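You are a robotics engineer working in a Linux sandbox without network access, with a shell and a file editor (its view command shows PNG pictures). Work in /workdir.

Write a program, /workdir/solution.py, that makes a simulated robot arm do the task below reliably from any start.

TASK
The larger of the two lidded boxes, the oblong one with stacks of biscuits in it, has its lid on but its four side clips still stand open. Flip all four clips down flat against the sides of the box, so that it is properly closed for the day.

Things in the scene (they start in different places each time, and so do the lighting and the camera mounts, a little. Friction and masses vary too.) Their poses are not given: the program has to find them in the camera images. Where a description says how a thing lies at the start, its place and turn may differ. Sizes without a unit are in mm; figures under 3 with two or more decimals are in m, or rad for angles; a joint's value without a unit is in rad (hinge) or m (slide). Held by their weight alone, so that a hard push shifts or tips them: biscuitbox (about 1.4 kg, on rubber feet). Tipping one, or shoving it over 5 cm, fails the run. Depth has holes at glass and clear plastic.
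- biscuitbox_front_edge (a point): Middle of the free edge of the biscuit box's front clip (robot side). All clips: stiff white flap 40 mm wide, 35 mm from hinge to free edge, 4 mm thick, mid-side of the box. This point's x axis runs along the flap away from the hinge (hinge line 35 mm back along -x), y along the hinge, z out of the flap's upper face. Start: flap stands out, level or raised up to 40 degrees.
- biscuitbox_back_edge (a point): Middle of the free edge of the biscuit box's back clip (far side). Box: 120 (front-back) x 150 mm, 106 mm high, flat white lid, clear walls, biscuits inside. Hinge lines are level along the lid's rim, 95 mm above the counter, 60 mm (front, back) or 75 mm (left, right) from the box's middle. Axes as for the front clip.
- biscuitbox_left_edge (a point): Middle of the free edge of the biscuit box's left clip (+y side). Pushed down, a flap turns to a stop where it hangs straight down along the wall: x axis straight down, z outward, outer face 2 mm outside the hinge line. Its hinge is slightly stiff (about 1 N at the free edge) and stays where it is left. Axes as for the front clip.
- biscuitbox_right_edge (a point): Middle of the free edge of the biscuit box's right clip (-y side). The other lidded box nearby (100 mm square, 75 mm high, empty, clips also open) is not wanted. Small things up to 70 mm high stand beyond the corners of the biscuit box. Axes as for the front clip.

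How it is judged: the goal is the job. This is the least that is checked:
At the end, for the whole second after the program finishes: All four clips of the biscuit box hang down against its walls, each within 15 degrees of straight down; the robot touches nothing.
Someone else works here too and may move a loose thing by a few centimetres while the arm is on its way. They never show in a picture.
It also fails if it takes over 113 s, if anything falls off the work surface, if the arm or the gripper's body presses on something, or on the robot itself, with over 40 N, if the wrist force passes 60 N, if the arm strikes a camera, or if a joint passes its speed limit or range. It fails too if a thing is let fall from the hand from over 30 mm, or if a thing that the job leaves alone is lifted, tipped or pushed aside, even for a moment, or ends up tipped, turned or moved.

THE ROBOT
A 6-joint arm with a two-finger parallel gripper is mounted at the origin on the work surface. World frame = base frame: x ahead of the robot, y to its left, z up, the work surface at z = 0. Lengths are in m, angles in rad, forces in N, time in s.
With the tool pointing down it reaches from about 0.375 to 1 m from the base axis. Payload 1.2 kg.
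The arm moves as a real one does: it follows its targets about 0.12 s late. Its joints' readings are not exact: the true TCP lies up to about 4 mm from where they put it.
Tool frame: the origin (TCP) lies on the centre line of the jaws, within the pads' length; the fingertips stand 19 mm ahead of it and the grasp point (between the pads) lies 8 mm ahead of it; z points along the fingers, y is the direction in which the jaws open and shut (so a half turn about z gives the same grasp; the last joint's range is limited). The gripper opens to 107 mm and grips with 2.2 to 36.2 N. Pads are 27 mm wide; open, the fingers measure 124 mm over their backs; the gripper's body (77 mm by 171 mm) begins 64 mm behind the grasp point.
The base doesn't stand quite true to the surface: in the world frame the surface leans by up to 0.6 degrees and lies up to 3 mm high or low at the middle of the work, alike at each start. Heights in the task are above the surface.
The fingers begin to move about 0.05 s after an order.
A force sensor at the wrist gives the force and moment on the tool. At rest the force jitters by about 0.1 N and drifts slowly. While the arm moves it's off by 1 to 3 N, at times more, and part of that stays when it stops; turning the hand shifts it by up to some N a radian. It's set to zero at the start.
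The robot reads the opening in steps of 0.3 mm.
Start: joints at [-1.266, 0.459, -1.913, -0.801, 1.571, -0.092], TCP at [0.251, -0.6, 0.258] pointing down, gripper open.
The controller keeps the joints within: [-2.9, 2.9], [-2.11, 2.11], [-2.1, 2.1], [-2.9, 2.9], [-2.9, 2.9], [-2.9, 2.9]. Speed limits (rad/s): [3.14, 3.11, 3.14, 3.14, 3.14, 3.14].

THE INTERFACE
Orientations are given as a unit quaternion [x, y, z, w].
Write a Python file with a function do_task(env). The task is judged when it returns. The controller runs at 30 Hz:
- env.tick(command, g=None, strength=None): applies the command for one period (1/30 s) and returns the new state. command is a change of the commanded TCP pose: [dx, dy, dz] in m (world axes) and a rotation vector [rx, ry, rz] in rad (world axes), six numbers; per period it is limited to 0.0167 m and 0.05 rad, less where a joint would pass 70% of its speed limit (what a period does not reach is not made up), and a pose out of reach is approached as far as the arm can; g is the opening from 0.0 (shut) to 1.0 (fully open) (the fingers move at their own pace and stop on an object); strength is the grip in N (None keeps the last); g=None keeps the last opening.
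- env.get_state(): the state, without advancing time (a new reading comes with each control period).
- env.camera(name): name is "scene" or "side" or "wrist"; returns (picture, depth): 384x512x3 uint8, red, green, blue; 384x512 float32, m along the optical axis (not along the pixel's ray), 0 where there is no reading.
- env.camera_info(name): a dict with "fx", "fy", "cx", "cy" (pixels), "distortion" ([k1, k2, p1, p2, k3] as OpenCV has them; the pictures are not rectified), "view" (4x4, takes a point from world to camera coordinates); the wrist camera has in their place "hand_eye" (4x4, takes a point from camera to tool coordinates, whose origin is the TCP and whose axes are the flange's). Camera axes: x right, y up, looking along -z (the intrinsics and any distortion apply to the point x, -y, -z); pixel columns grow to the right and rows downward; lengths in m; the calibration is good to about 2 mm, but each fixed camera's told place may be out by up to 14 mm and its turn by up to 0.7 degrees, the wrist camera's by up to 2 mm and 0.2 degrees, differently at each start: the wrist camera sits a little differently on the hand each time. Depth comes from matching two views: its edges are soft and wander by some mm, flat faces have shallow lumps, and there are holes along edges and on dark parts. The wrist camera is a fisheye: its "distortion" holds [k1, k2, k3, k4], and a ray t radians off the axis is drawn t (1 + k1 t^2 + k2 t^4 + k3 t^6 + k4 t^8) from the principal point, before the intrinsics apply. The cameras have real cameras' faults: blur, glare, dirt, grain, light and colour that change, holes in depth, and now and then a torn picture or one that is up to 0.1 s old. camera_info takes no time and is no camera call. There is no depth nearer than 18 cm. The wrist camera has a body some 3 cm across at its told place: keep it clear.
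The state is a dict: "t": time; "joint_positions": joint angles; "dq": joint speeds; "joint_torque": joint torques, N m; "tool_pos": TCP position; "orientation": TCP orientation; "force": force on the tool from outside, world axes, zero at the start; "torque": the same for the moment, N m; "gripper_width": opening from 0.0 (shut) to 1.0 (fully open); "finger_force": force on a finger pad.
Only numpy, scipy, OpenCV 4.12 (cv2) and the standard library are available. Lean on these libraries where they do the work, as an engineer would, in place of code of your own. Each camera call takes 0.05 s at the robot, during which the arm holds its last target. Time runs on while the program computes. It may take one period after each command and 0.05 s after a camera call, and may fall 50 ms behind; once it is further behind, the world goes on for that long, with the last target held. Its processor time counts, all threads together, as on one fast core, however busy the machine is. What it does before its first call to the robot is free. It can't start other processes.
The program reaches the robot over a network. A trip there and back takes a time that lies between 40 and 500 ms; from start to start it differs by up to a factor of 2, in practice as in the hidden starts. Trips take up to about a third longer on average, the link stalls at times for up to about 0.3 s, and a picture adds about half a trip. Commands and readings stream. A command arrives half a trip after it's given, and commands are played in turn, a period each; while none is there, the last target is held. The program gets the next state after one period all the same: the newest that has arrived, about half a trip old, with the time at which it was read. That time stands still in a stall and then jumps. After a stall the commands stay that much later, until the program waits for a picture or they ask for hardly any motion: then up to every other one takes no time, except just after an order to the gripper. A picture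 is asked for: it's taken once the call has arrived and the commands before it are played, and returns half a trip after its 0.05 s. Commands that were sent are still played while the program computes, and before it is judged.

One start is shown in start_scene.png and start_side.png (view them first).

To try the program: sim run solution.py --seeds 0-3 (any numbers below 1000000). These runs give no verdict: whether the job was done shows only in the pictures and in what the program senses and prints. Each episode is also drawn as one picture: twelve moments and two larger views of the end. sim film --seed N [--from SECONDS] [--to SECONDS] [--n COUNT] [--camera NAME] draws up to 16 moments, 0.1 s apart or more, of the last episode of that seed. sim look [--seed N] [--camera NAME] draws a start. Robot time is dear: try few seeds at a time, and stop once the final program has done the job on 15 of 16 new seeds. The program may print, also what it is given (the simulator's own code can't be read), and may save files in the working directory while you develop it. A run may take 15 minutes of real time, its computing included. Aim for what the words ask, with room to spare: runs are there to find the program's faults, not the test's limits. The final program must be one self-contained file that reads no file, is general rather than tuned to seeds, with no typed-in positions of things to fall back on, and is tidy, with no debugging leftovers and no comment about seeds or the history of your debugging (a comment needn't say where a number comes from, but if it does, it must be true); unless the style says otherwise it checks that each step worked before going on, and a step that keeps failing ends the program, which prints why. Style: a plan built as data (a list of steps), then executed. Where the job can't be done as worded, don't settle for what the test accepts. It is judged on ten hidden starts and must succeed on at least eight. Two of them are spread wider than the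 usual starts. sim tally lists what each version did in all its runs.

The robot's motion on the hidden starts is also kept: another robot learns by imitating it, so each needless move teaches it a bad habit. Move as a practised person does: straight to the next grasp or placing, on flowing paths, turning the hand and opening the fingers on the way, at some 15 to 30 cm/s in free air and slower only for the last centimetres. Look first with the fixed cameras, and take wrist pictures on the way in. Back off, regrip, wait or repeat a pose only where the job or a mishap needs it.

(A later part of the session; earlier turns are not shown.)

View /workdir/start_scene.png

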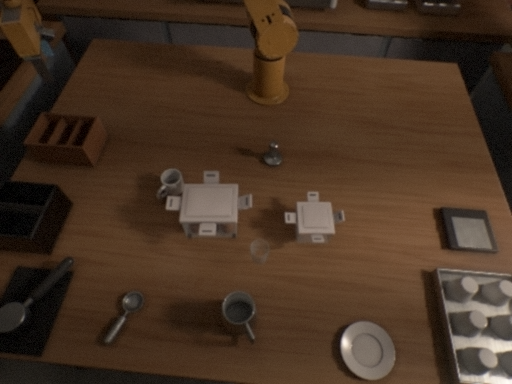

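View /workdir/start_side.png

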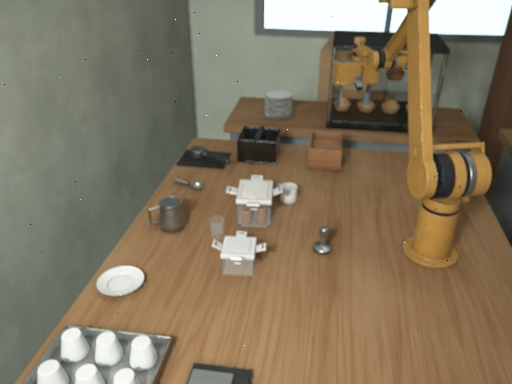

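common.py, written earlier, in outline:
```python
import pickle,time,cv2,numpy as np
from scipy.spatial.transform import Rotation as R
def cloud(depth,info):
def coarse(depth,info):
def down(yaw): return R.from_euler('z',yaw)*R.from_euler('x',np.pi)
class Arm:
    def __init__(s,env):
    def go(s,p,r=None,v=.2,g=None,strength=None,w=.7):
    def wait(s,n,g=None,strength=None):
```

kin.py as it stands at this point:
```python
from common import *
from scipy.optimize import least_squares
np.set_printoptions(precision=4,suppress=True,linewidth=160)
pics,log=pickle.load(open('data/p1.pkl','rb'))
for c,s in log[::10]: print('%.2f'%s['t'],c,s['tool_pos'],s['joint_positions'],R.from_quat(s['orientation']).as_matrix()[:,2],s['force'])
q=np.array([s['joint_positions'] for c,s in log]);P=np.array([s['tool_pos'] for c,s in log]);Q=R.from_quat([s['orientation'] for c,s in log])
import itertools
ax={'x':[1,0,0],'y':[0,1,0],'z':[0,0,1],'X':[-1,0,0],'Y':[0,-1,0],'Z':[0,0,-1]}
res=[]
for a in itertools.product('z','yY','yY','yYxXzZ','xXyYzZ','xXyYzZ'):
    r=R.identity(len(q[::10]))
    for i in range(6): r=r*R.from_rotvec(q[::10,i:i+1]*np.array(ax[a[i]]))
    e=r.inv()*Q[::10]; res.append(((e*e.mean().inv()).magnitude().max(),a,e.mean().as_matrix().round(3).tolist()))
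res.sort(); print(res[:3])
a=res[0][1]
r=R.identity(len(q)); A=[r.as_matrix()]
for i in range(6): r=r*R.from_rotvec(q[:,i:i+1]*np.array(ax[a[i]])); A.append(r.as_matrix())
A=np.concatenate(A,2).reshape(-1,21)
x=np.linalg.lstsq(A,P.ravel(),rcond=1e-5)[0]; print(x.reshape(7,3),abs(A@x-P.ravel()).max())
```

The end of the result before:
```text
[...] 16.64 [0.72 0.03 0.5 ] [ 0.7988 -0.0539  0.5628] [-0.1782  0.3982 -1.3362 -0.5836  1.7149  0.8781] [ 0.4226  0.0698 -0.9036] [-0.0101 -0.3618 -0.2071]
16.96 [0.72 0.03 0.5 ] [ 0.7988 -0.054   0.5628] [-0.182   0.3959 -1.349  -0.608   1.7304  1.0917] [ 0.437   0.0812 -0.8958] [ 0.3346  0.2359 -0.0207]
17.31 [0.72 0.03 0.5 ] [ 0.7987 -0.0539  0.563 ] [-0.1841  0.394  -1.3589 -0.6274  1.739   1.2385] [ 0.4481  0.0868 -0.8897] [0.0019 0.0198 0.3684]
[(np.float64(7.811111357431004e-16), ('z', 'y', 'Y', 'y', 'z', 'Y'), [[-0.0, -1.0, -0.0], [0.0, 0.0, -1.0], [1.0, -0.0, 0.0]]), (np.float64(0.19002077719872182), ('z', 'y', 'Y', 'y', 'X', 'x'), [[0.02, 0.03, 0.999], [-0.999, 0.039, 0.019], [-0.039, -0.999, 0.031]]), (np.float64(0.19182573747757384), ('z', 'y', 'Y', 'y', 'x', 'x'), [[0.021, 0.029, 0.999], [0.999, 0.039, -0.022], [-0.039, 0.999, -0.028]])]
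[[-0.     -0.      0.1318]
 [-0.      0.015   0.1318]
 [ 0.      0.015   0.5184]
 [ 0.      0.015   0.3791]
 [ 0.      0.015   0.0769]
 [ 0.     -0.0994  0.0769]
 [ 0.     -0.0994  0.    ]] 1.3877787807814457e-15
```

```bash
cd /workdir; sed -i 's/precision=4/precision=6/' kin.py; python3 kin.py | tail -7
cat >> common.py <<'E'
SH,SIDE,UP,FORE,WR,HAND=0.2636,0.06,0.5184,0.3791,0.1538,0.1988
FL=R.from_matrix([[0,-1,0],[0,0,-1],[1,0,0]])
def fk(q):
    pitch=q[1]-q[2]+q[3]
    r1=R.from_euler('z',q[0]); r5=R.from_euler('ZYZ',[q[0],pitch,q[4]])
    a=np.array([q[1],q[1]-q[2],pitch]); L=np.array([UP,FORE,WR])
    p=r1.apply([L@np.sin(a),SIDE,SH+L@np.cos(a)])+r5.apply([0,-HAND,0])
    return p,r5*R.from_euler('y',-q[5])*FL
def ikp(p,pitch,q5,q6):
    o=R.from_euler('YZ',[pitch,q5]).apply([0,-HAND,0])+[WR*np.sin(pitch),SIDE,SH+WR*np.cos(pitch)]
    x=np.sqrt(p[0]**2+p[1]**2-o[1]**2); q1=np.arctan2(p[1],p[0])-np.arctan2(o[1],x)
    u,v=x-o[0],p[2]-o[2]
    e=np.arccos(np.clip((u*u+v*v-UP**2-FORE**2)/(2*UP*FORE),-1,1))
    q2=np.arctan2(u,v)-np.arctan2(FORE*np.sin(e),UP+FORE*np.cos(e))
    return np.array([q1,q2,-e,pitch-q2-e,q5,q6])
E
cat > t.py <<'E'
from common import *
np.set_printoptions(precision=3,suppress=True,linewidth=160)
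pics,log=pickle.load(open('data/p1.pkl','rb'))
for c,s in log[::100]:
    p,r=fk(s['joint_positions']); print(p-s['tool_pos'],(r*R.from_quat(s['orientation']).inv()).magnitude())
# can the start branch put a finger against the front wall? best elbow angle over tool directions that do not lean over the lid
tip=np.array([.455,.12,.07]); n=np.array([-1,0,0.])
for maxtilt in (30,45,60,75):
  best=-9
  for pitch in np.radians(np.arange(0,181,3)):
    for q5 in np.radians(np.arange(3,166,3)):
        p=tip.copy()
        for _ in range(3):
            q=ikp(p,pitch,q5,0); z=fk(q)[1].apply([0,0,1]); p=tip-.019*z
        if z@n<np.sin(np.radians(10)) and -z[2]>np.cos(np.radians(maxtilt)): best=max(best,q[2])
  print(maxtilt,best)
for r in (.36,.42,.5,.6,.66,.7): print(r,ikp([r,0,.085],1.5*np.pi,-np.pi/2,0),ikp([r,0,.18],1.5*np.pi,-np.pi/2,0))
E
python3 t.py; sim film --seed 2 --from 6 --to 12 --n 4 --camera side
```

```text
[[-0.       -0.        0.13179 ]
 [-0.        0.01499   0.13179 ]
 [ 0.        0.01499   0.5184  ]
 [ 0.        0.01499   0.37915 ]
 [ 0.        0.01499   0.076895]
 [ 0.       -0.099395  0.076895]
 [ 0.       -0.099395  0.      ]] 1.3877787807814457e-15
[0. 0. 0.] 4.641991504102632e-16
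[-0.  0.  0.] 5.343540096255219e-16
[-0.  0.  0.] 2.582805566943977e-16
[-0.  0.  0.] 1.1212894978517688e-16
[-0.  0.  0.] 3.201681141057157e-16
30 -2.2957185513026284
45 -2.229372006038196
60 -2.102109352319051
75 -1.9687229056169702
0.36 [-0.167  0.776 -1.971  1.966 -1.571  0.   ] [-0.167  0.602 -1.936  2.175 -1.571  0.   ]
0.42 [-0.143  0.83  -1.796  2.087 -1.571  0.   ] [-0.143  0.676 -1.762  2.274 -1.571  0.   ]
0.5 [-0.12   0.918 -1.544  2.251 -1.571  0.   ] [-0.12   0.785 -1.511  2.416 -1.571  0.   ]
0.6 [-0.1    1.06  -1.175  2.478 -1.571  0.   ] [-0.1    0.948 -1.139  2.625 -1.571  0.   ]
0.66 [-0.091  1.173 -0.895  2.644 -1.571  0.   ] [-0.091  1.074 -0.853  2.786 -1.571  0.   ]
0.7 [-0.086  1.274 -0.652  2.787 -1.571  0.   ] [-0.086  1.186 -0.595  2.931 -1.571  0.   ]
picture: /workdir/pics/part_0_2.png
```

View /workdir/pics/part_0_2.png

```bash
cd /workdir; python3 -c "
from common import *
pics,log=pickle.load(open('data/p1.pkl','rb'))
B=lambda i:cv2.resize(cv2.convertScaleAbs(i[90:220,130:270,::-1],alpha=2.5),None,fx=4,fy=4,interpolation=cv2.INTER_CUBIC)
cv2.imwrite('z.png',np.hstack([B(pics[4]['rgb']),B(pics[5]['rgb']),B(pics[7]['rgb'])]))
"
```

View /workdir/z.png

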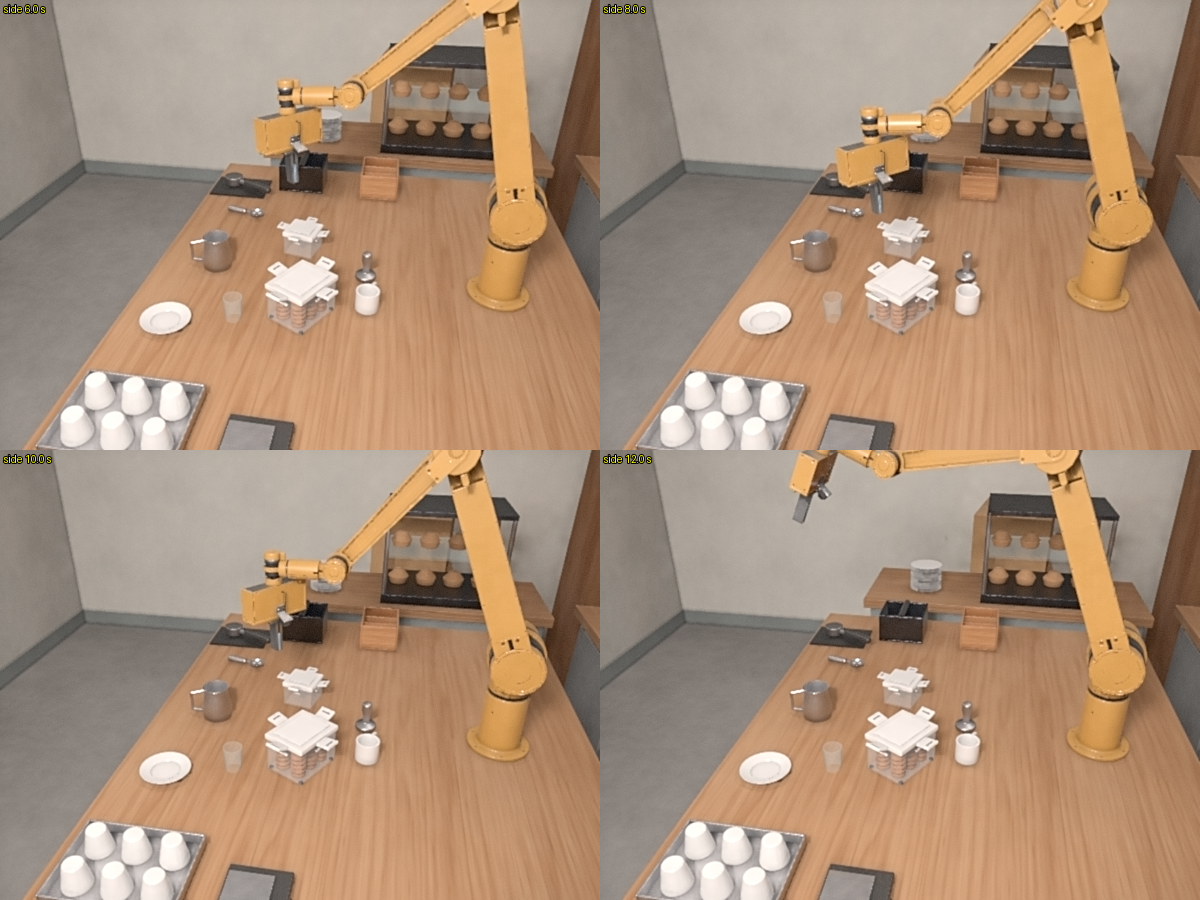

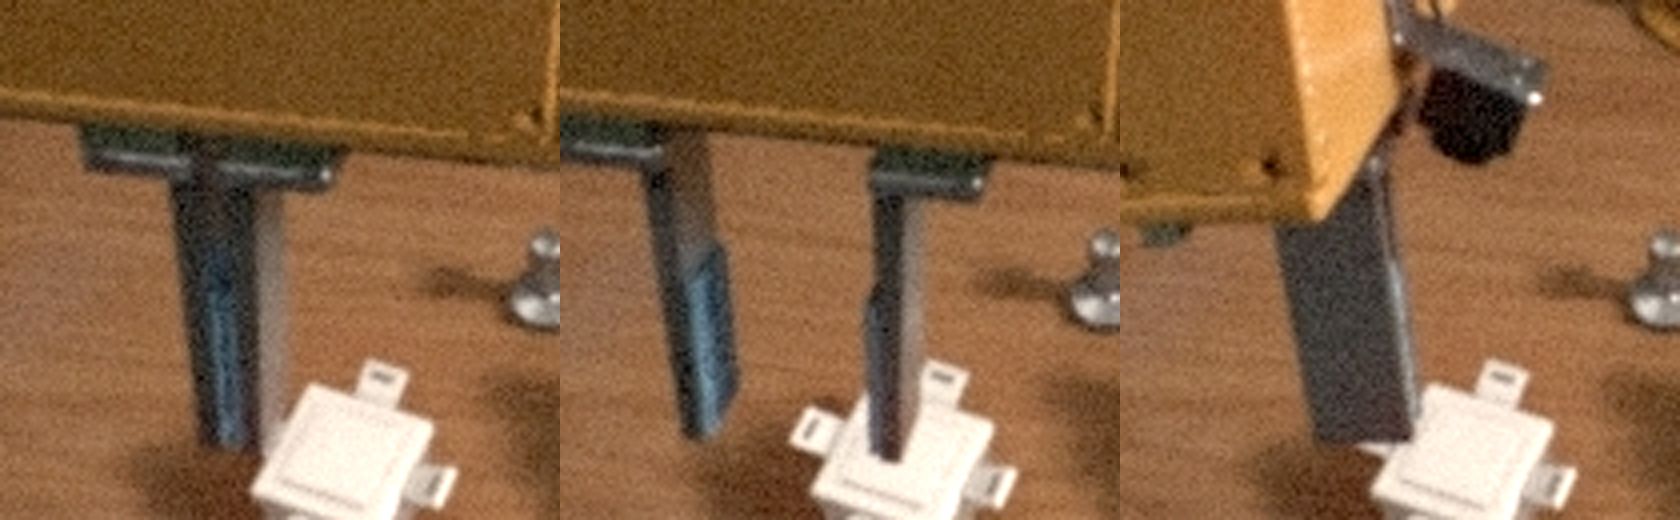

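```bash
cd /workdir; cat >> common.py <<'E'
def flip_path(q0,p1,yaw1,T):
    p0,_=fk(q0); n=int(T*30); out=[]
    q1=ikp(p1,1.5*np.pi,-np.pi/2,0); y0=fk(q1)[1].apply([1,0,0]); 
    q6=(np.arctan2(y0[1],y0[0])-yaw1+np.pi)%(2*np.pi)-np.pi
    t=np.linspace(0,1,n+1); v=np.minimum(1,np.minimum(t,1-t)/.2); v=v*v*(3-2*v); s=np.r_[0,np.cumsum((v[1:]+v[:-1]))]; s/=s[-1]
    for k in s:
        u=2*k-1; f=np.sign(u)*(np.sqrt(u*u+.04)-.2)/(np.sqrt(1.04)-.2)
        p=p0+(p1-p0)*k+[0,0,.06*np.sin(np.pi*k)]
        out.append(ikp(p,np.pi+np.pi/2*f,-np.pi/2*u,q0[5]+(q6-q0[5])*(f+1)/2))
    return np.array(out)
E
cat > t.py <<'E'
from common import *
np.set_printoptions(precision=3,suppress=True,linewidth=160)
q0=np.array([-1.2664,0.4585,-1.9129,-0.8,1.5708,-0.0924])
for p1 in ([.44,.22,.19],[.44,-.18,.19],[.5,.1,.19],[.5,-.28,.19]):
  for yaw in (-np.pi/2,0,np.pi/2,np.pi):
    Q=flip_path(q0,np.array(p1),yaw,4); r=R.concatenate([fk(q)[1] for q in Q])
    m=(r[1:]*r[:-1].inv()).magnitude()
    print(p1,'%.2f'%yaw,Q[-1],'q3min %.2f'%Q[:,2].min(),'rot %.2f max %.3f'%(m.sum(),m.max()),abs(np.diff(Q,axis=0)).max(0)*30)
E
python3 t.py
```

```text
[0.44, 0.22, 0.19] -1.57 [ 0.341  0.761 -1.531  2.42  -1.571 -1.229] q3min -2.36 rot 6.19 max 0.075 [0.794 0.679 0.921 1.46  0.982 0.418]
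[0.44, 0.22, 0.19] 0.00 [ 0.341  0.761 -1.531  2.42  -1.571 -2.8  ] q3min -2.36 rot 7.24 max 0.088 [0.794 0.679 0.921 1.46  0.982 0.996]
[0.44, 0.22, 0.19] 1.57 [ 0.341  0.761 -1.531  2.42  -1.571  1.912] q3min -2.36 rot 5.07 max 0.060 [0.794 0.679 0.921 1.46  0.982 0.738]
[0.44, 0.22, 0.19] 3.14 [ 0.341  0.761 -1.531  2.42  -1.571  0.341] q3min -2.36 rot 5.42 max 0.065 [0.794 0.679 0.921 1.46  0.982 0.16 ]
[0.44, -0.18, 0.19] -1.57 [-0.515  0.737 -1.585  2.39  -1.571 -2.086] q3min -2.06 rot 6.12 max 0.075 [0.482 0.481 0.694 1.461 0.982 0.733]
[0.44, -0.18, 0.19] 0.00 [-0.515  0.737 -1.585  2.39  -1.571  2.627] q3min -2.06 rot 4.56 max 0.053 [0.482 0.481 0.694 1.461 0.982 1.001]
[0.44, -0.18, 0.19] 1.57 [-0.515  0.737 -1.585  2.39  -1.571  1.056] q3min -2.06 rot 4.61 max 0.053 [0.482 0.481 0.694 1.461 0.982 0.423]
[0.44, -0.18, 0.19] 3.14 [-0.515  0.737 -1.585  2.39  -1.571 -0.515] q3min -2.06 rot 5.18 max 0.062 [0.482 0.481 0.694 1.461 0.982 0.155]
[0.5, 0.1, 0.19] -1.57 [ 0.079  0.787 -1.471  2.454 -1.571 -1.491] q3min -2.22 rot 6.14 max 0.075 [0.671 0.62  0.842 1.449 0.982 0.515]
[0.5, 0.1, 0.19] 0.00 [ 0.079  0.787 -1.471  2.454 -1.571 -3.062] q3min -2.22 rot 7.24 max 0.088 [0.671 0.62  0.842 1.449 0.982 1.093]
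[0.5, 0.1, 0.19] 1.57 [ 0.079  0.787 -1.471  2.454 -1.571  1.65 ] q3min -2.22 rot 4.89 max 0.056 [0.671 0.62  0.842 1.449 0.982 0.641]
[0.5, 0.1, 0.19] 3.14 [ 0.079  0.787 -1.471  2.454 -1.571  0.079] q3min -2.22 rot 5.31 max 0.063 [0.671 0.62  0.842 1.449 0.982 0.063]
[0.5, -0.28, 0.19] -1.57 [-0.615  0.889 -1.242  2.581 -1.571 -2.186] q3min -1.91 rot 6.12 max 0.075 [0.472 0.52  0.729 1.51  0.982 0.77 ]
[0.5, -0.28, 0.19] 0.00 [-0.615  0.889 -1.242  2.581 -1.571  2.526] q3min -1.91 rot 4.48 max 0.053 [0.472 0.52  0.729 1.51  0.982 0.964]
[0.5, -0.28, 0.19] 1.57 [-0.615  0.889 -1.242  2.581 -1.571  0.955] q3min -1.91 rot 4.56 max 0.053 [0.472 0.52  0.729 1.51  0.982 0.386]
[0.5, -0.28, 0.19] 3.14 [-0.615  0.889 -1.242  2.581 -1.571 -0.615] q3min -1.91 rot 5.16 max 0.062 [0.472 0.52  0.729 1.51  0.982 0.192]
```

```bash
cd /workdir; cat >> common.py <<'E'
def flip_path(q0,p1,yaw1,T,soft=.15):
    n=int(T*30)
    q1=ikp(p1,1.5*np.pi,-np.pi/2,0); y0=fk(q1)[1].apply([1,0,0]); 
    q1[5]=(np.arctan2(y0[1],y0[0])-yaw1+np.pi)%(2*np.pi)-np.pi
    t=np.linspace(0,1,n+1); v=np.minimum(1,np.minimum(t,1-t)/.15); v=v*v*(3-2*v); s=np.r_[0,np.cumsum((v[1:]+v[:-1]))]; s/=s[-1]
    u=2*s-1; f=(u-soft*np.tanh(u/soft))/(1-soft*np.tanh(1/soft)) if soft else u
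    S=np.tile(s[:,None],(1,6)); S[:,[1,2,3,5]]=(f[:,None]+1)/2
    return q0+(q1-q0)*S
E
cat > t.py <<'E'
from common import *
np.set_printoptions(precision=3,suppress=True,linewidth=160)
q0=np.array([-1.2664,0.4585,-1.9129,-0.8,1.5708,-0.0924])
for soft in (0,.15):
 for p1 in ([.5,.1,.19],[.5,-.28,.19]):
    Q=flip_path(q0,np.array(p1),np.pi/2,4,soft); r=R.concatenate([fk(q)[1] for q in Q]); P=np.array([fk(q)[0] for q in Q])
    m=(r[1:]*r[:-1].inv()).magnitude(); d=np.linalg.norm(np.diff(P,axis=0),axis=1)
    print(p1,Q[-1],'rot %.2f max %.3f'%(m.sum(),m.max()),'len %.2f vmax %.2f'%(d.sum(),d.max()*30),np.linalg.norm(P[-1]-P[0]))
    print(P[::10].T)
E
python3 t.py
```

```text
[0.5, 0.1, 0.19] [ 0.079  0.787 -1.471  2.454 -1.571  1.65 ] rot 4.54 max 0.046 len 0.93 vmax 0.42 0.7453541702149273
[[ 0.251  0.253  0.253  0.256  0.278  0.329  0.404  0.487  0.552  0.578  0.56   0.514  0.5  ]
 [-0.599 -0.587 -0.539 -0.499 -0.477 -0.464 -0.44  -0.387 -0.297 -0.177 -0.043  0.072  0.1  ]
 [ 0.257  0.247  0.223  0.227  0.248  0.269  0.274  0.256  0.222  0.187  0.17   0.182  0.19 ]]
[0.5, -0.28, 0.19] [-0.615  0.889 -1.242  2.581 -1.571  0.955] rot 4.36 max 0.043 len 0.67 vmax 0.32 0.4104208940382454
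[[ 0.251  0.244  0.215  0.189  0.183  0.204  0.252  0.317  0.384  0.439  0.476  0.496  0.5  ]
 [-0.599 -0.592 -0.565 -0.545 -0.546 -0.562 -0.581 -0.584 -0.555 -0.49  -0.397 -0.304 -0.28 ]
 [ 0.257  0.247  0.224  0.228  0.251  0.272  0.276  0.258  0.224  0.188  0.171  0.182  0.19 ]]
[0.5, 0.1, 0.19] [ 0.079  0.787 -1.471  2.454 -1.571  1.65 ] rot 4.75 max 0.047 len 0.99 vmax 0.44 0.7453541702149273
[[ 0.251  0.252  0.249  0.246  0.263  0.313  0.404  0.505  0.574  0.597  0.57   0.516  0.5  ]
 [-0.599 -0.585 -0.53  -0.483 -0.46  -0.451 -0.44  -0.396 -0.304 -0.181 -0.044  0.072  0.1  ]
 [ 0.257  0.245  0.218  0.223  0.249  0.27   0.274  0.265  0.229  0.188  0.167  0.181  0.19 ]]
[0.5, -0.28, 0.19] [-0.615  0.889 -1.242  2.581 -1.571  0.955] rot 4.52 max 0.047 len 0.74 vmax 0.34 0.4104208940382454
[[ 0.251  0.244  0.212  0.183  0.174  0.195  0.252  0.328  0.398  0.452  0.484  0.497  0.5  ]
 [-0.599 -0.591 -0.556 -0.53  -0.529 -0.549 -0.581 -0.596 -0.569 -0.502 -0.404 -0.305 -0.28 ]
 [ 0.257  0.245  0.219  0.225  0.251  0.273  0.276  0.267  0.231  0.19   0.168  0.181  0.19 ]]
```

```bash
cd /workdir; cat >> common.py <<'E'
def flip_path(q0,p1,yaw1,T,soft=.1):
    n=int(T*30); p0=fk(q0)[0]
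    q1=ikp(p1,1.5*np.pi,-np.pi/2,0); y0=fk(q1)[1].apply([1,0,0]); 
    q1[5]=(np.arctan2(y0[1],y0[0])-yaw1+np.pi)%(2*np.pi)-np.pi
    t=np.linspace(0,1,n+1); v=np.minimum(1,np.minimum(t,1-t)/.15); v=v*v*(3-2*v); s=np.r_[0,np.cumsum((v[1:]+v[:-1]))]; s/=s[-1]
    u=2*s-1; f=((u-soft*np.tanh(u/soft))/(1-soft*np.tanh(1/soft))+1)/2
    a0,a1=np.arctan2(p0[1],p0[0]),np.arctan2(p1[1],p1[0]); r0,r1=np.hypot(*p0[:2]),np.hypot(*p1[:2])
    a=a0+(a1-a0)*s; r=r0+(r1-r0)*s; z=p0[2]+(p1[2]-p0[2])*s**3
    pi0=q0[1]-q0[2]+q0[3]
    return np.array([ikp([r[i]*np.cos(a[i]),r[i]*np.sin(a[i]),z[i]],pi0+(1.5*np.pi-pi0)*f[i],q0[4]+(q1[4]-q0[4])*s[i],q0[5]+(q1[5]-q0[5])*f[i]) for i in range(n+1)])
E
sed -i 's/(0,.15)/(.1,)/; s/print(P\[::10\].T)/print(P[::10].T); print(Q[::10].T)/' t.py; python3 t.py
```

```text
[0.5, 0.1, 0.19] [ 0.079  0.787 -1.471  2.454 -1.571  1.65 ] rot 4.76 max 0.052 len 0.81 vmax 0.26 0.7453541702149274
[[ 0.251  0.268  0.329  0.39   0.441  0.482  0.512  0.531  0.539  0.537  0.524  0.506  0.5  ]
 [-0.599 -0.589 -0.543 -0.483 -0.417 -0.346 -0.272 -0.196 -0.12  -0.046  0.026  0.085  0.1  ]
 [ 0.257  0.257  0.257  0.257  0.256  0.253  0.249  0.243  0.235  0.224  0.21   0.194  0.19 ]]
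[[-1.266 -1.216 -1.016 -0.795 -0.588 -0.403 -0.247 -0.123 -0.033  0.026  0.061  0.077  0.079]
 [ 0.459  0.463  0.517  0.602  0.664  0.684  0.632  0.571  0.539  0.551  0.633  0.752  0.787]
 [-1.913 -1.865 -1.692 -1.566 -1.545 -1.609 -1.765 -1.891 -1.877 -1.778 -1.628 -1.498 -1.471]
 [-0.8   -0.68  -0.261  0.121  0.423  0.675  0.744  0.855  1.236  1.664  2.076  2.385  2.454]
 [ 1.571  1.502  1.232  0.924  0.616  0.308  0.    -0.308 -0.616 -0.924 -1.232 -1.502 -1.571]
 [-0.092 -0.05   0.116  0.306  0.496  0.682  0.779  0.876  1.062  1.252  1.441  1.608  1.65 ]]
[0.5, -0.28, 0.19] [-0.615  0.889 -1.242  2.581 -1.571  0.955] rot 4.52 max 0.049 len 0.42 vmax 0.13 0.41042089403824544
[[ 0.251  0.259  0.29   0.322  0.353  0.381  0.407  0.431  0.451  0.47   0.486  0.497  0.5  ]
 [-0.599 -0.594 -0.572 -0.546 -0.518 -0.488 -0.456 -0.424 -0.39  -0.355 -0.32  -0.288 -0.28 ]
 [ 0.257  0.257  0.257  0.257  0.256  0.253  0.249  0.243  0.235  0.224  0.21   0.194  0.19 ]]
[[-1.266 -1.231 -1.093 -0.943 -0.808 -0.697 -0.613 -0.561 -0.54  -0.545 -0.572 -0.606 -0.615]
 [ 0.459  0.465  0.528  0.623  0.695  0.722  0.676  0.621  0.6    0.625  0.72   0.851  0.889]
 [-1.913 -1.861 -1.672 -1.526 -1.483 -1.526 -1.669 -1.781 -1.75  -1.63  -1.447 -1.28  -1.242]
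 [-0.8   -0.678 -0.252  0.141  0.455  0.719  0.797  0.914  1.302  1.739  2.169  2.505  2.581]
 [ 1.571  1.502  1.232  0.924  0.616  0.308  0.    -0.308 -0.616 -0.924 -1.232 -1.502 -1.571]
 [-0.092 -0.067  0.033  0.147  0.261  0.373  0.432  0.49   0.602  0.716  0.83   0.93   0.955]]
```

```bash
cd /workdir; cat common.py > probe2.py; cat >> probe2.py <<'E'
def do_task(env):
    np.set_printoptions(precision=3,suppress=True,linewidth=160)
    a=Arm(env); pics=[a.pic('scene')]
    c,yaw,_,_=coarse(pics[0]['depth'],pics[0]['info']); print(c,yaw)
    n=np.array([np.cos(yaw+np.pi/2),np.sin(yaw+np.pi/2)])
    Q=flip_path(env.get_state()['joint_positions'],np.r_[c-.09*n,.19],yaw+np.pi/2,4.5)
    for q in Q[1:]:
        p,r=fk(q); a.log.append((q,env.tick(np.r_[p-a.p,(r*a.r.inv()).as_rotvec()],0.)));a.p,a.r=p,r
    a.wait(6); pics.append(a.pic('wrist')); s=env.get_state()
    print(Q[-1],s['joint_positions'],a.p,s['tool_pos'])
    if s['joint_positions'][4]<-1.3:
        a.wait(3); s=env.get_state()
        a.p=s['tool_pos'].copy(); a.r=R.from_quat(s['orientation'])
        a.go(np.r_[c-.09*n,.19],down(yaw+np.pi/2)); a.wait(8); pics.append(a.pic('wrist'))
        u=c/np.linalg.norm(c)
        a.go(np.r_[u*.58,.19]); a.wait(8); pics.append(a.pic('wrist'))
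        for k in range(100):
            s=env.tick(np.r_[u*.001,0,0,0,0]); a.p=a.p+np.r_[u*.001,0]; a.log.append((a.p,s))
            if k%4==0: print(s['joint_positions'],s['joint_torque'],s['force'],np.hypot(*s['tool_pos'][:2]))
        a.wait(10)
    pickle.dump((pics,a.log),open('data/p2.pkl','wb'))
E
sim run probe2.py --seeds 2;  python3 -c "
from common import *
np.set_printoptions(precision=3,suppress=True,linewidth=160)
pics,log=pickle.load(open('data/p2.pkl','rb'))
for c,s in log[:140:4]: print('%.2f'%s['t'],c,s['joint_positions'],s['dq'])
"
```

```text
seed 2: ran (13.79 s, 0.05 s of it while the program computed)
  peaks (forces smoothed over 0.04 s; joint_speed as a share of its limit): {'wrist_N': 0.69, 'joint_speed': 0.37}
  printed:
    [0.496 0.187] -0.7853981633974483
    [ 0.144  0.701 -1.666  2.345 -1.571  2.5  ] [ 0.144  0.699 -1.667  2.345 -1.571  2.5  ] [0.432 0.123 0.19 ] [0.432 0.123 0.191]
    [ 0.256  0.901 -1.215  2.597 -1.571  2.613] [  0.669 -30.458   6.537   2.214   0.006   0.086] [-0.004  0.046 -0.044] 0.5798394413862298
    [ 0.256  0.901 -1.215  2.597 -1.571  2.613] [  0.898 -30.522   6.526   2.17   -0.111   0.136] [-0.04   0.038 -0.069] 0.5798814166606345
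    [ 0.256  0.901 -1.215  2.597 -1.571  2.613] [  1.196 -30.571   6.496   2.205  -0.097   0.1  ] [-0.056  0.088 -0.005] 0.5799256651537621
    [ 0.257  0.902 -1.212  2.598 -1.571  2.613] [  1.184 -23.002   7.574   2.223  -0.127   0.079] [-0.487  0.028 -0.004] 0.580532192931337
    [ 0.257  0.908 -1.196  2.607 -1.571  2.614] [  1.057 -24.919   6.589   2.226  -0.073   0.054] [-0.176 -0.099  0.356] 0.5847217849707274
    [ 0.258  0.916 -1.181  2.615 -1.571  2.615] [  1.077 -26.546   6.884   2.183  -0.1     0.109] [ 0.048  0.237 -0.493] 0.5882410658905967
    [ 0.259  0.923 -1.167  2.623 -1.571  2.615] [  1.11  -26.082   6.663   2.17   -0.128   0.158] [-0.299  0.017  0.008] 0.5917694999747966
    [ 0.26   0.931 -1.149  2.633 -1.571  2.616] [  1.1   -26.744   6.61    2.247  -0.061   0.062] [0.18  0.124 0.316] 0.5959602422580276
    [ 0.26   0.937 -1.134  2.642 -1.571  2.617] [  1.126 -26.273   6.775   2.207  -0.021   0.135] [-0.011 -0.081 -0.244] 0.5995067590030451
    [ 0.26   0.939 -1.13   2.644 -1.571  2.617] [  1.135 -26.4     6.75    2.226  -0.053   0.071] [-0.382  0.029 -0.182] 0.6005010772330659
    [ 0.261  0.953 -1.099  2.661 -1.571  2.618] [  1.054 -27.264   6.668   2.174  -0.108   0.11 ] [-0.045  0.213 -0.301] 0.6077086561311822
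    [ 0.262  0.958 -1.088  2.667 -1.571  2.618] [  1.156 -26.367   7.481   2.251  -0.062   0.137] [-0.494  0.022  0.025] 0.6101742768587495
    [ 0.262  0.964 -1.072  2.676 -1.571  2.619] [  1.113 -26.2     6.908   2.178  -0.079   0.103] [-0.098 -0.226 -0.362] 0.6137772014999634
    [ 0.263  0.973 -1.054  2.686 -1.571  2.62 ] [  1.09  -27.371   6.938   2.181  -0.067   0.082] [-0.227 -0.515  0.058] 0.6177623427513054
    [ 0.264  0.982 -1.034  2.697 -1.571  2.62 ] [  1.066 -27.522   7.018   2.168  -0.07    0.099] [-0.572  0.174 -0.077] 0.6222419269655498
    [ 0.264  0.989 -1.018  2.706 -1.571  2.621] [  1.09  -27.535   7.058   2.228  -0.096   0.084] [-0.059  0.449 -0.133] 0.6257426288295225
    [ 0.265  0.998 -0.998  2.718 -1.571  2.621] [  1.13  -27.693   7.038   2.214  -0.112   0.118] [ 0.296  0.442 -0.449] 0.629997747341757
    [ 0.266  1.005 -0.981  2.727 -1.571  2.622] [  1.11  -27.901   7.056   2.23   -0.044   0.108] [ 0.008  0.233 -0.01 ] 0.6334975125590628
    [ 0.266  1.015 -0.959  2.739 -1.571  2.623] [  1.07  -28.019   7.148   2.188  -0.076   0.087] [-0.118 -0.076  0.338] 0.6379963457679088
    [ 0.267  1.02  -0.947  2.746 -1.571  2.623] [  1.099 -28.112   7.157   2.217  -0.093   0.085] [-0.077 -0.11   0.234] 0.6404942607585308
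    [ 0.267  1.03  -0.925  2.758 -1.571  2.624] [  1.144 -28.299   7.194   2.133  -0.058   0.111] [-0.401  0.544 -0.074] 0.644745478050709
    [ 0.268  1.042 -0.897  2.774 -1.571  2.624] [  1.102 -28.55    7.261   2.176  -0.08    0.09 ] [-0.809 -0.146 -0.311] 0.6502457787605216
    [ 0.268  1.048 -0.885  2.78  -1.571  2.625] [  1.16  -28.622   7.344   2.204  -0.109   0.111] [-0.069 -0.027  0.409] 0.6524948014605773
    [ 0.269  1.061 -0.855  2.797 -1.571  2.626] [  1.102 -28.823   7.34    2.2    -0.078   0.154] [ 0.038  0.393 -0.377] 0.6579960666556548
    [ 0.27   1.07  -0.835  2.809 -1.571  2.626] [  1.066 -28.999   7.401   2.215  -0.058   0.101] [0.089 0.49  0.312] 0.6617522631518855
seed 2 drawn, picture: /workdir/pics/film_6_2.png
1 run
0.43 [-1.266  0.458 -1.913 -0.8    1.571 -0.092] [-1.266  0.459 -1.913 -0.8    1.571 -0.092] [ 0.    -0.     0.004 -0.001 -0.002 -0.001]
0.57 [-1.261  0.459 -1.908 -0.787  1.563 -0.086] [-1.266  0.459 -1.913 -0.8    1.571 -0.092] [ 0.002 -0.    -0.001 -0.003 -0.001 -0.001]
0.70 [-1.237  0.459 -1.888 -0.734  1.533 -0.058] [-1.266  0.458 -1.913 -0.8    1.571 -0.092] [ 0.004 -0.002  0.002  0.003 -0.001 -0.002]
0.83 [-1.19   0.464 -1.849 -0.63   1.471 -0.001] [-1.266  0.459 -1.913 -0.8    1.571 -0.092] [ 0.001 -0.     0.006  0.004 -0.001 -0.001]
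0.97 [-1.121  0.476 -1.793 -0.486  1.38   0.082] [-1.262  0.458 -1.908 -0.788  1.564 -0.086] [ 0.068 -0.001  0.061  0.163 -0.087  0.086]
1.11 [-1.039  0.498 -1.732 -0.327  1.273  0.181] [-1.244  0.458 -1.893 -0.747  1.54  -0.064] [ 0.206 -0.001  0.17   0.462 -0.26   0.235]
1.22 [-0.956  0.524 -1.679 -0.178  1.164  0.281] [-1.216  0.459 -1.869 -0.682  1.501 -0.029] [ 0.339  0.022  0.286  0.759 -0.451  0.412]
1.37 [-0.873  0.551 -1.637 -0.043  1.054  0.381] [-1.149  0.468 -1.814 -0.541  1.414  0.051] [ 0.534  0.097  0.425  1.092 -0.694  0.627]
1.48 [-0.792  0.578 -1.608  0.081  0.945  0.482] [-1.087  0.482 -1.765 -0.417  1.333  0.125] [ 0.614  0.16   0.451  1.171 -0.786  0.716]
1.63 [-0.712  0.601 -1.594  0.194  0.835  0.582] [-0.988  0.511 -1.698 -0.235  1.205  0.243] [ 0.629  0.202  0.386  1.104 -0.818  0.739]
1.77 [-0.634  0.621 -1.592  0.297  0.726  0.683] [-0.899  0.54  -1.649 -0.086  1.089  0.349] [ 0.62   0.207  0.296  1.002 -0.82   0.742]
1.91 [-0.558  0.636 -1.604  0.393  0.616  0.783] [-0.817  0.567 -1.617  0.041  0.979  0.45 ] [ 0.609  0.197  0.194  0.912 -0.818  0.745]
2.04 [-0.485  0.645 -1.625  0.483  0.506  0.883] [-0.737  0.592 -1.598  0.157  0.87   0.55 ] [ 0.597  0.171  0.09   0.832 -0.823  0.742]
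2.17 [-0.415  0.649 -1.655  0.569  0.397  0.982] [-0.658  0.613 -1.592  0.264  0.76   0.65 ] [ 0.583  0.14  -0.002  0.767 -0.813  0.738]
2.31 [-0.349  0.647 -1.692  0.648  0.287  1.077] [-0.582  0.629 -1.598  0.361  0.651  0.751] [ 0.566  0.103 -0.1    0.704 -0.82   0.736]
2.42 [-0.286  0.637 -1.739  0.71   0.178  1.158] [-0.517  0.64  -1.614  0.442  0.555  0.838] [ 0.544  0.07  -0.168  0.673 -0.817  0.736]
2.58 [-0.227  0.613 -1.804  0.721  0.068  1.2  ] [-0.437  0.647 -1.644  0.54   0.431  0.95 ] [ 0.52   0.025 -0.237  0.632 -0.824  0.725]
2.69 [-0.173  0.579 -1.885  0.679 -0.041  1.205] [-0.378  0.647 -1.674  0.612  0.335  1.034] [ 0.497 -0.    -0.285  0.584 -0.816  0.685]
2.84 [-0.123  0.552 -1.948  0.679 -0.151  1.235] [-0.305  0.641 -1.723  0.689  0.212  1.131] [ 0.464 -0.095 -0.37   0.394 -0.82   0.537]
2.98 [-0.077  0.532 -1.983  0.753 -0.26   1.309] [-0.245  0.622 -1.782  0.715  0.102  1.184] [ 0.435 -0.201 -0.528 -0.034 -0.825  0.205]
3.11 [-0.037  0.515 -1.999  0.867 -0.37   1.401] [-0.19   0.59  -1.857  0.695 -0.007  1.204] [ 0.406 -0.244 -0.57  -0.238 -0.823  0.09 ]
3.19 [-0.     0.498 -2.003  0.999 -0.479  1.5  ] [-0.157  0.57  -1.903  0.68  -0.076  1.214] [ 0.382 -0.225 -0.513 -0.069 -0.82   0.18 ]
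3.37 [ 0.031  0.485 -1.996  1.141 -0.589  1.6  ] [-0.094  0.539 -1.969  0.726 -0.219  1.282] [ 0.337 -0.147 -0.242  0.582 -0.82   0.544]
3.51 [ 0.058  0.477 -1.978  1.289 -0.698  1.7  ] [-0.049  0.52  -1.993  0.832 -0.336  1.373] [ 0.297 -0.13  -0.112  0.864 -0.821  0.675]
3.64 [ 0.081  0.476 -1.95   1.439 -0.808  1.8  ] [-0.012  0.503 -2.001  0.957 -0.445  1.469] [ 0.264 -0.122 -0.015  0.994 -0.82   0.72 ]
3.76 [ 0.1    0.483 -1.914  1.59  -0.917  1.901] [ 0.018  0.49  -1.999  1.078 -0.541  1.555] [ 0.231 -0.101  0.052  1.064 -0.817  0.736]
3.91 [ 0.115  0.499 -1.872  1.737 -1.027  2.001] [ 0.05   0.478 -1.983  1.241 -0.664  1.668] [ 0.198 -0.055  0.151  1.103 -0.818  0.735]
4.04 [ 0.127  0.525 -1.826  1.878 -1.136  2.102] [ 0.074  0.474 -1.959  1.391 -0.774  1.768] [ 0.169 -0.003  0.221  1.128 -0.819  0.74 ]
4.17 [ 0.135  0.559 -1.78   2.012 -1.246  2.202] [ 0.093  0.476 -1.928  1.532 -0.877  1.862] [ 0.136  0.049  0.278  1.125 -0.823  0.746]
4.31 [ 0.141  0.601 -1.736  2.135 -1.354  2.302] [ 0.111  0.49  -1.885  1.689 -0.993  1.969] [ 0.11   0.139  0.321  1.092 -0.82   0.737]
4.41 [ 0.143  0.643 -1.702  2.234 -1.451  2.39 ] [ 0.12   0.506 -1.852  1.797 -1.075  2.044] [ 0.09   0.19   0.341  1.06  -0.818  0.745]
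4.58 [ 0.144  0.676 -1.68   2.301 -1.52   2.454] [ 0.133  0.545 -1.794  1.969 -1.212  2.17 ] [ 0.057  0.265  0.347  0.987 -0.821  0.745]
4.71 [ 0.144  0.695 -1.67   2.334 -1.558  2.489] [ 0.139  0.584 -1.75   2.095 -1.32   2.27 ] [ 0.034  0.317  0.32   0.892 -0.798  0.731]
4.83 [ 0.144  0.701 -1.667  2.345 -1.57   2.5  ] [ 0.142  0.624 -1.714  2.195 -1.413  2.355] [ 0.017  0.3    0.227  0.631 -0.605  0.553]
4.97 [0.432 0.123 0.19 ] [ 0.144  0.659 -1.69   2.268 -1.487  2.423] [ 0.004  0.232  0.152  0.477 -0.495  0.45 ]
```

View /workdir/pics/film_6_2.png

```bash
cd /workdir; python3 -c "
from common import *
np.set_printoptions(precision=3,suppress=True,linewidth=160)
pics,log=pickle.load(open('data/p2.pkl','rb'))
for c,s in log[-12::2]: print(c,s['tool_pos'],s['joint_positions'],s['joint_torque'])
I=[p['rgb'][...,::-1] for p in pics[1:3]]
D=[cv2.applyColorMap(np.clip((p['depth']-.15)/.2*255,0,255).astype(np.uint8),cv2.COLORMAP_TURBO)*(p['depth']>0)[...,None].astype(np.uint8) for p in pics[1:3]]
cv2.imwrite('z.png',cv2.resize(np.vstack([np.hstack([i[10:290,100:420] for i in I]),np.hstack([i[10:290,100:420] for i in D])]),None,fx=2.5,fy=2.5,interpolation=cv2.INTER_NEAREST))
"
```

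View /workdir/z.png

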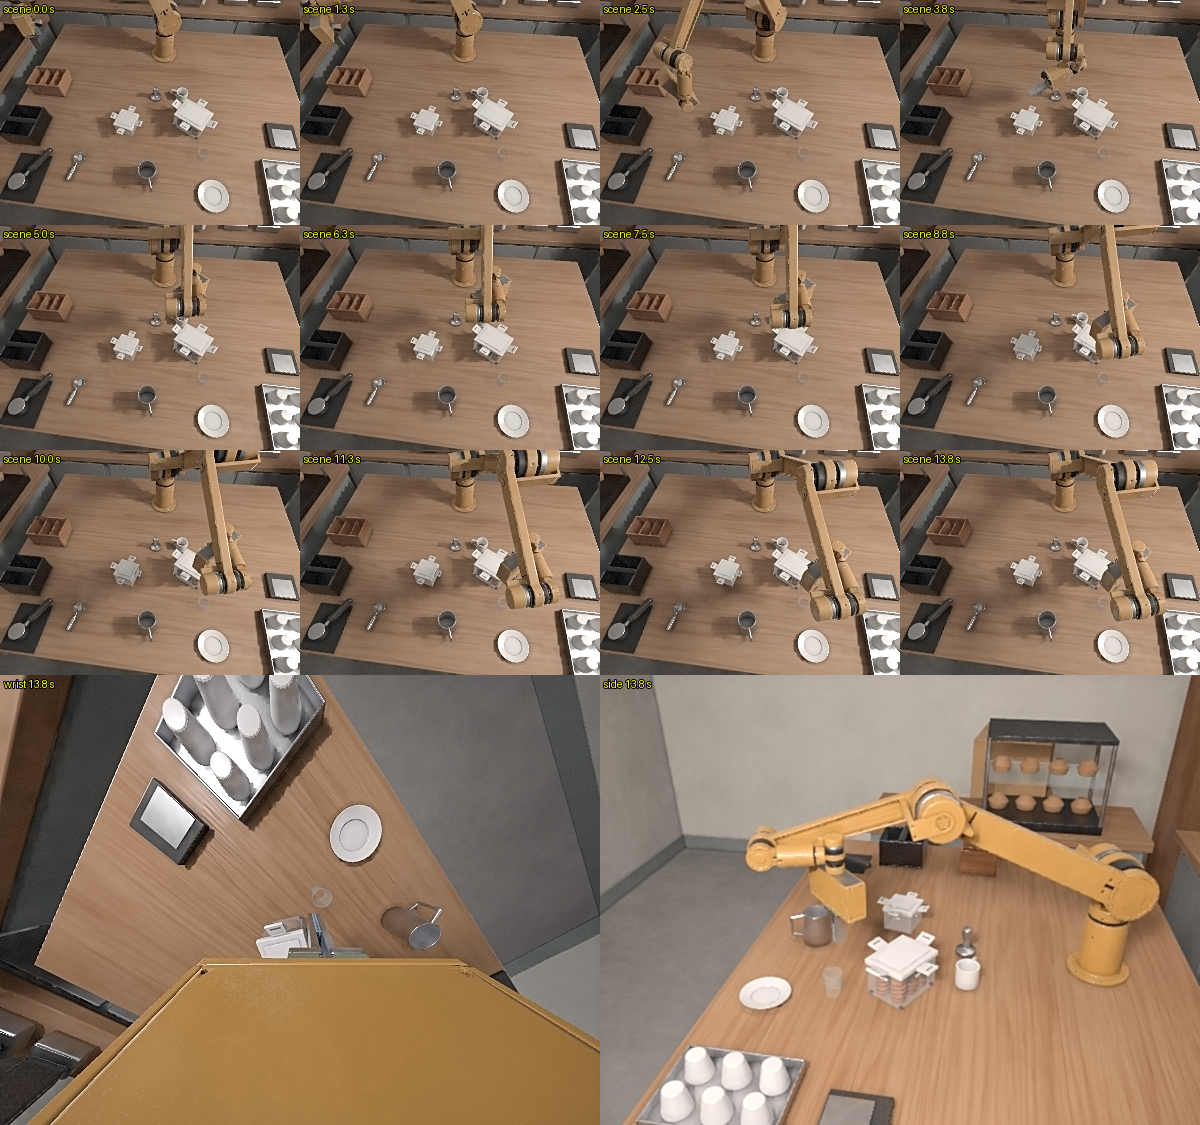

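```text
[0.635 0.24  0.19 ] [0.621 0.234 0.19 ] [ 0.27   1.075 -0.823  2.815 -1.571  2.626] [  1.087 -29.043   7.428   2.212  -0.061   0.082]
[0.636 0.24  0.19 ] [0.623 0.235 0.19 ] [ 0.27   1.079 -0.815  2.82  -1.571  2.627] [  1.081 -29.117   7.405   2.251   0.006   0.117]
[0.636 0.24  0.19 ] [0.625 0.235 0.19 ] [ 0.27   1.084 -0.802  2.827 -1.571  2.627] [  1.133 -29.196   7.452   2.169  -0.058   0.092]
[0.636 0.24  0.19 ] [0.627 0.236 0.19 ] [ 0.271  1.09  -0.789  2.834 -1.571  2.627] [  1.103 -29.281   7.46    2.14   -0.051   0.129]
[0.636 0.24  0.19 ] [0.628 0.237 0.19 ] [ 0.271  1.094 -0.78   2.839 -1.571  2.627] [  1.156 -29.351   7.489   2.22   -0.071   0.099]
[0.636 0.24  0.19 ] [0.631 0.238 0.19 ] [ 0.271  1.101 -0.763  2.849 -1.571  2.628] [  1.099 -29.489   7.527   2.244  -0.019   0.089]
```

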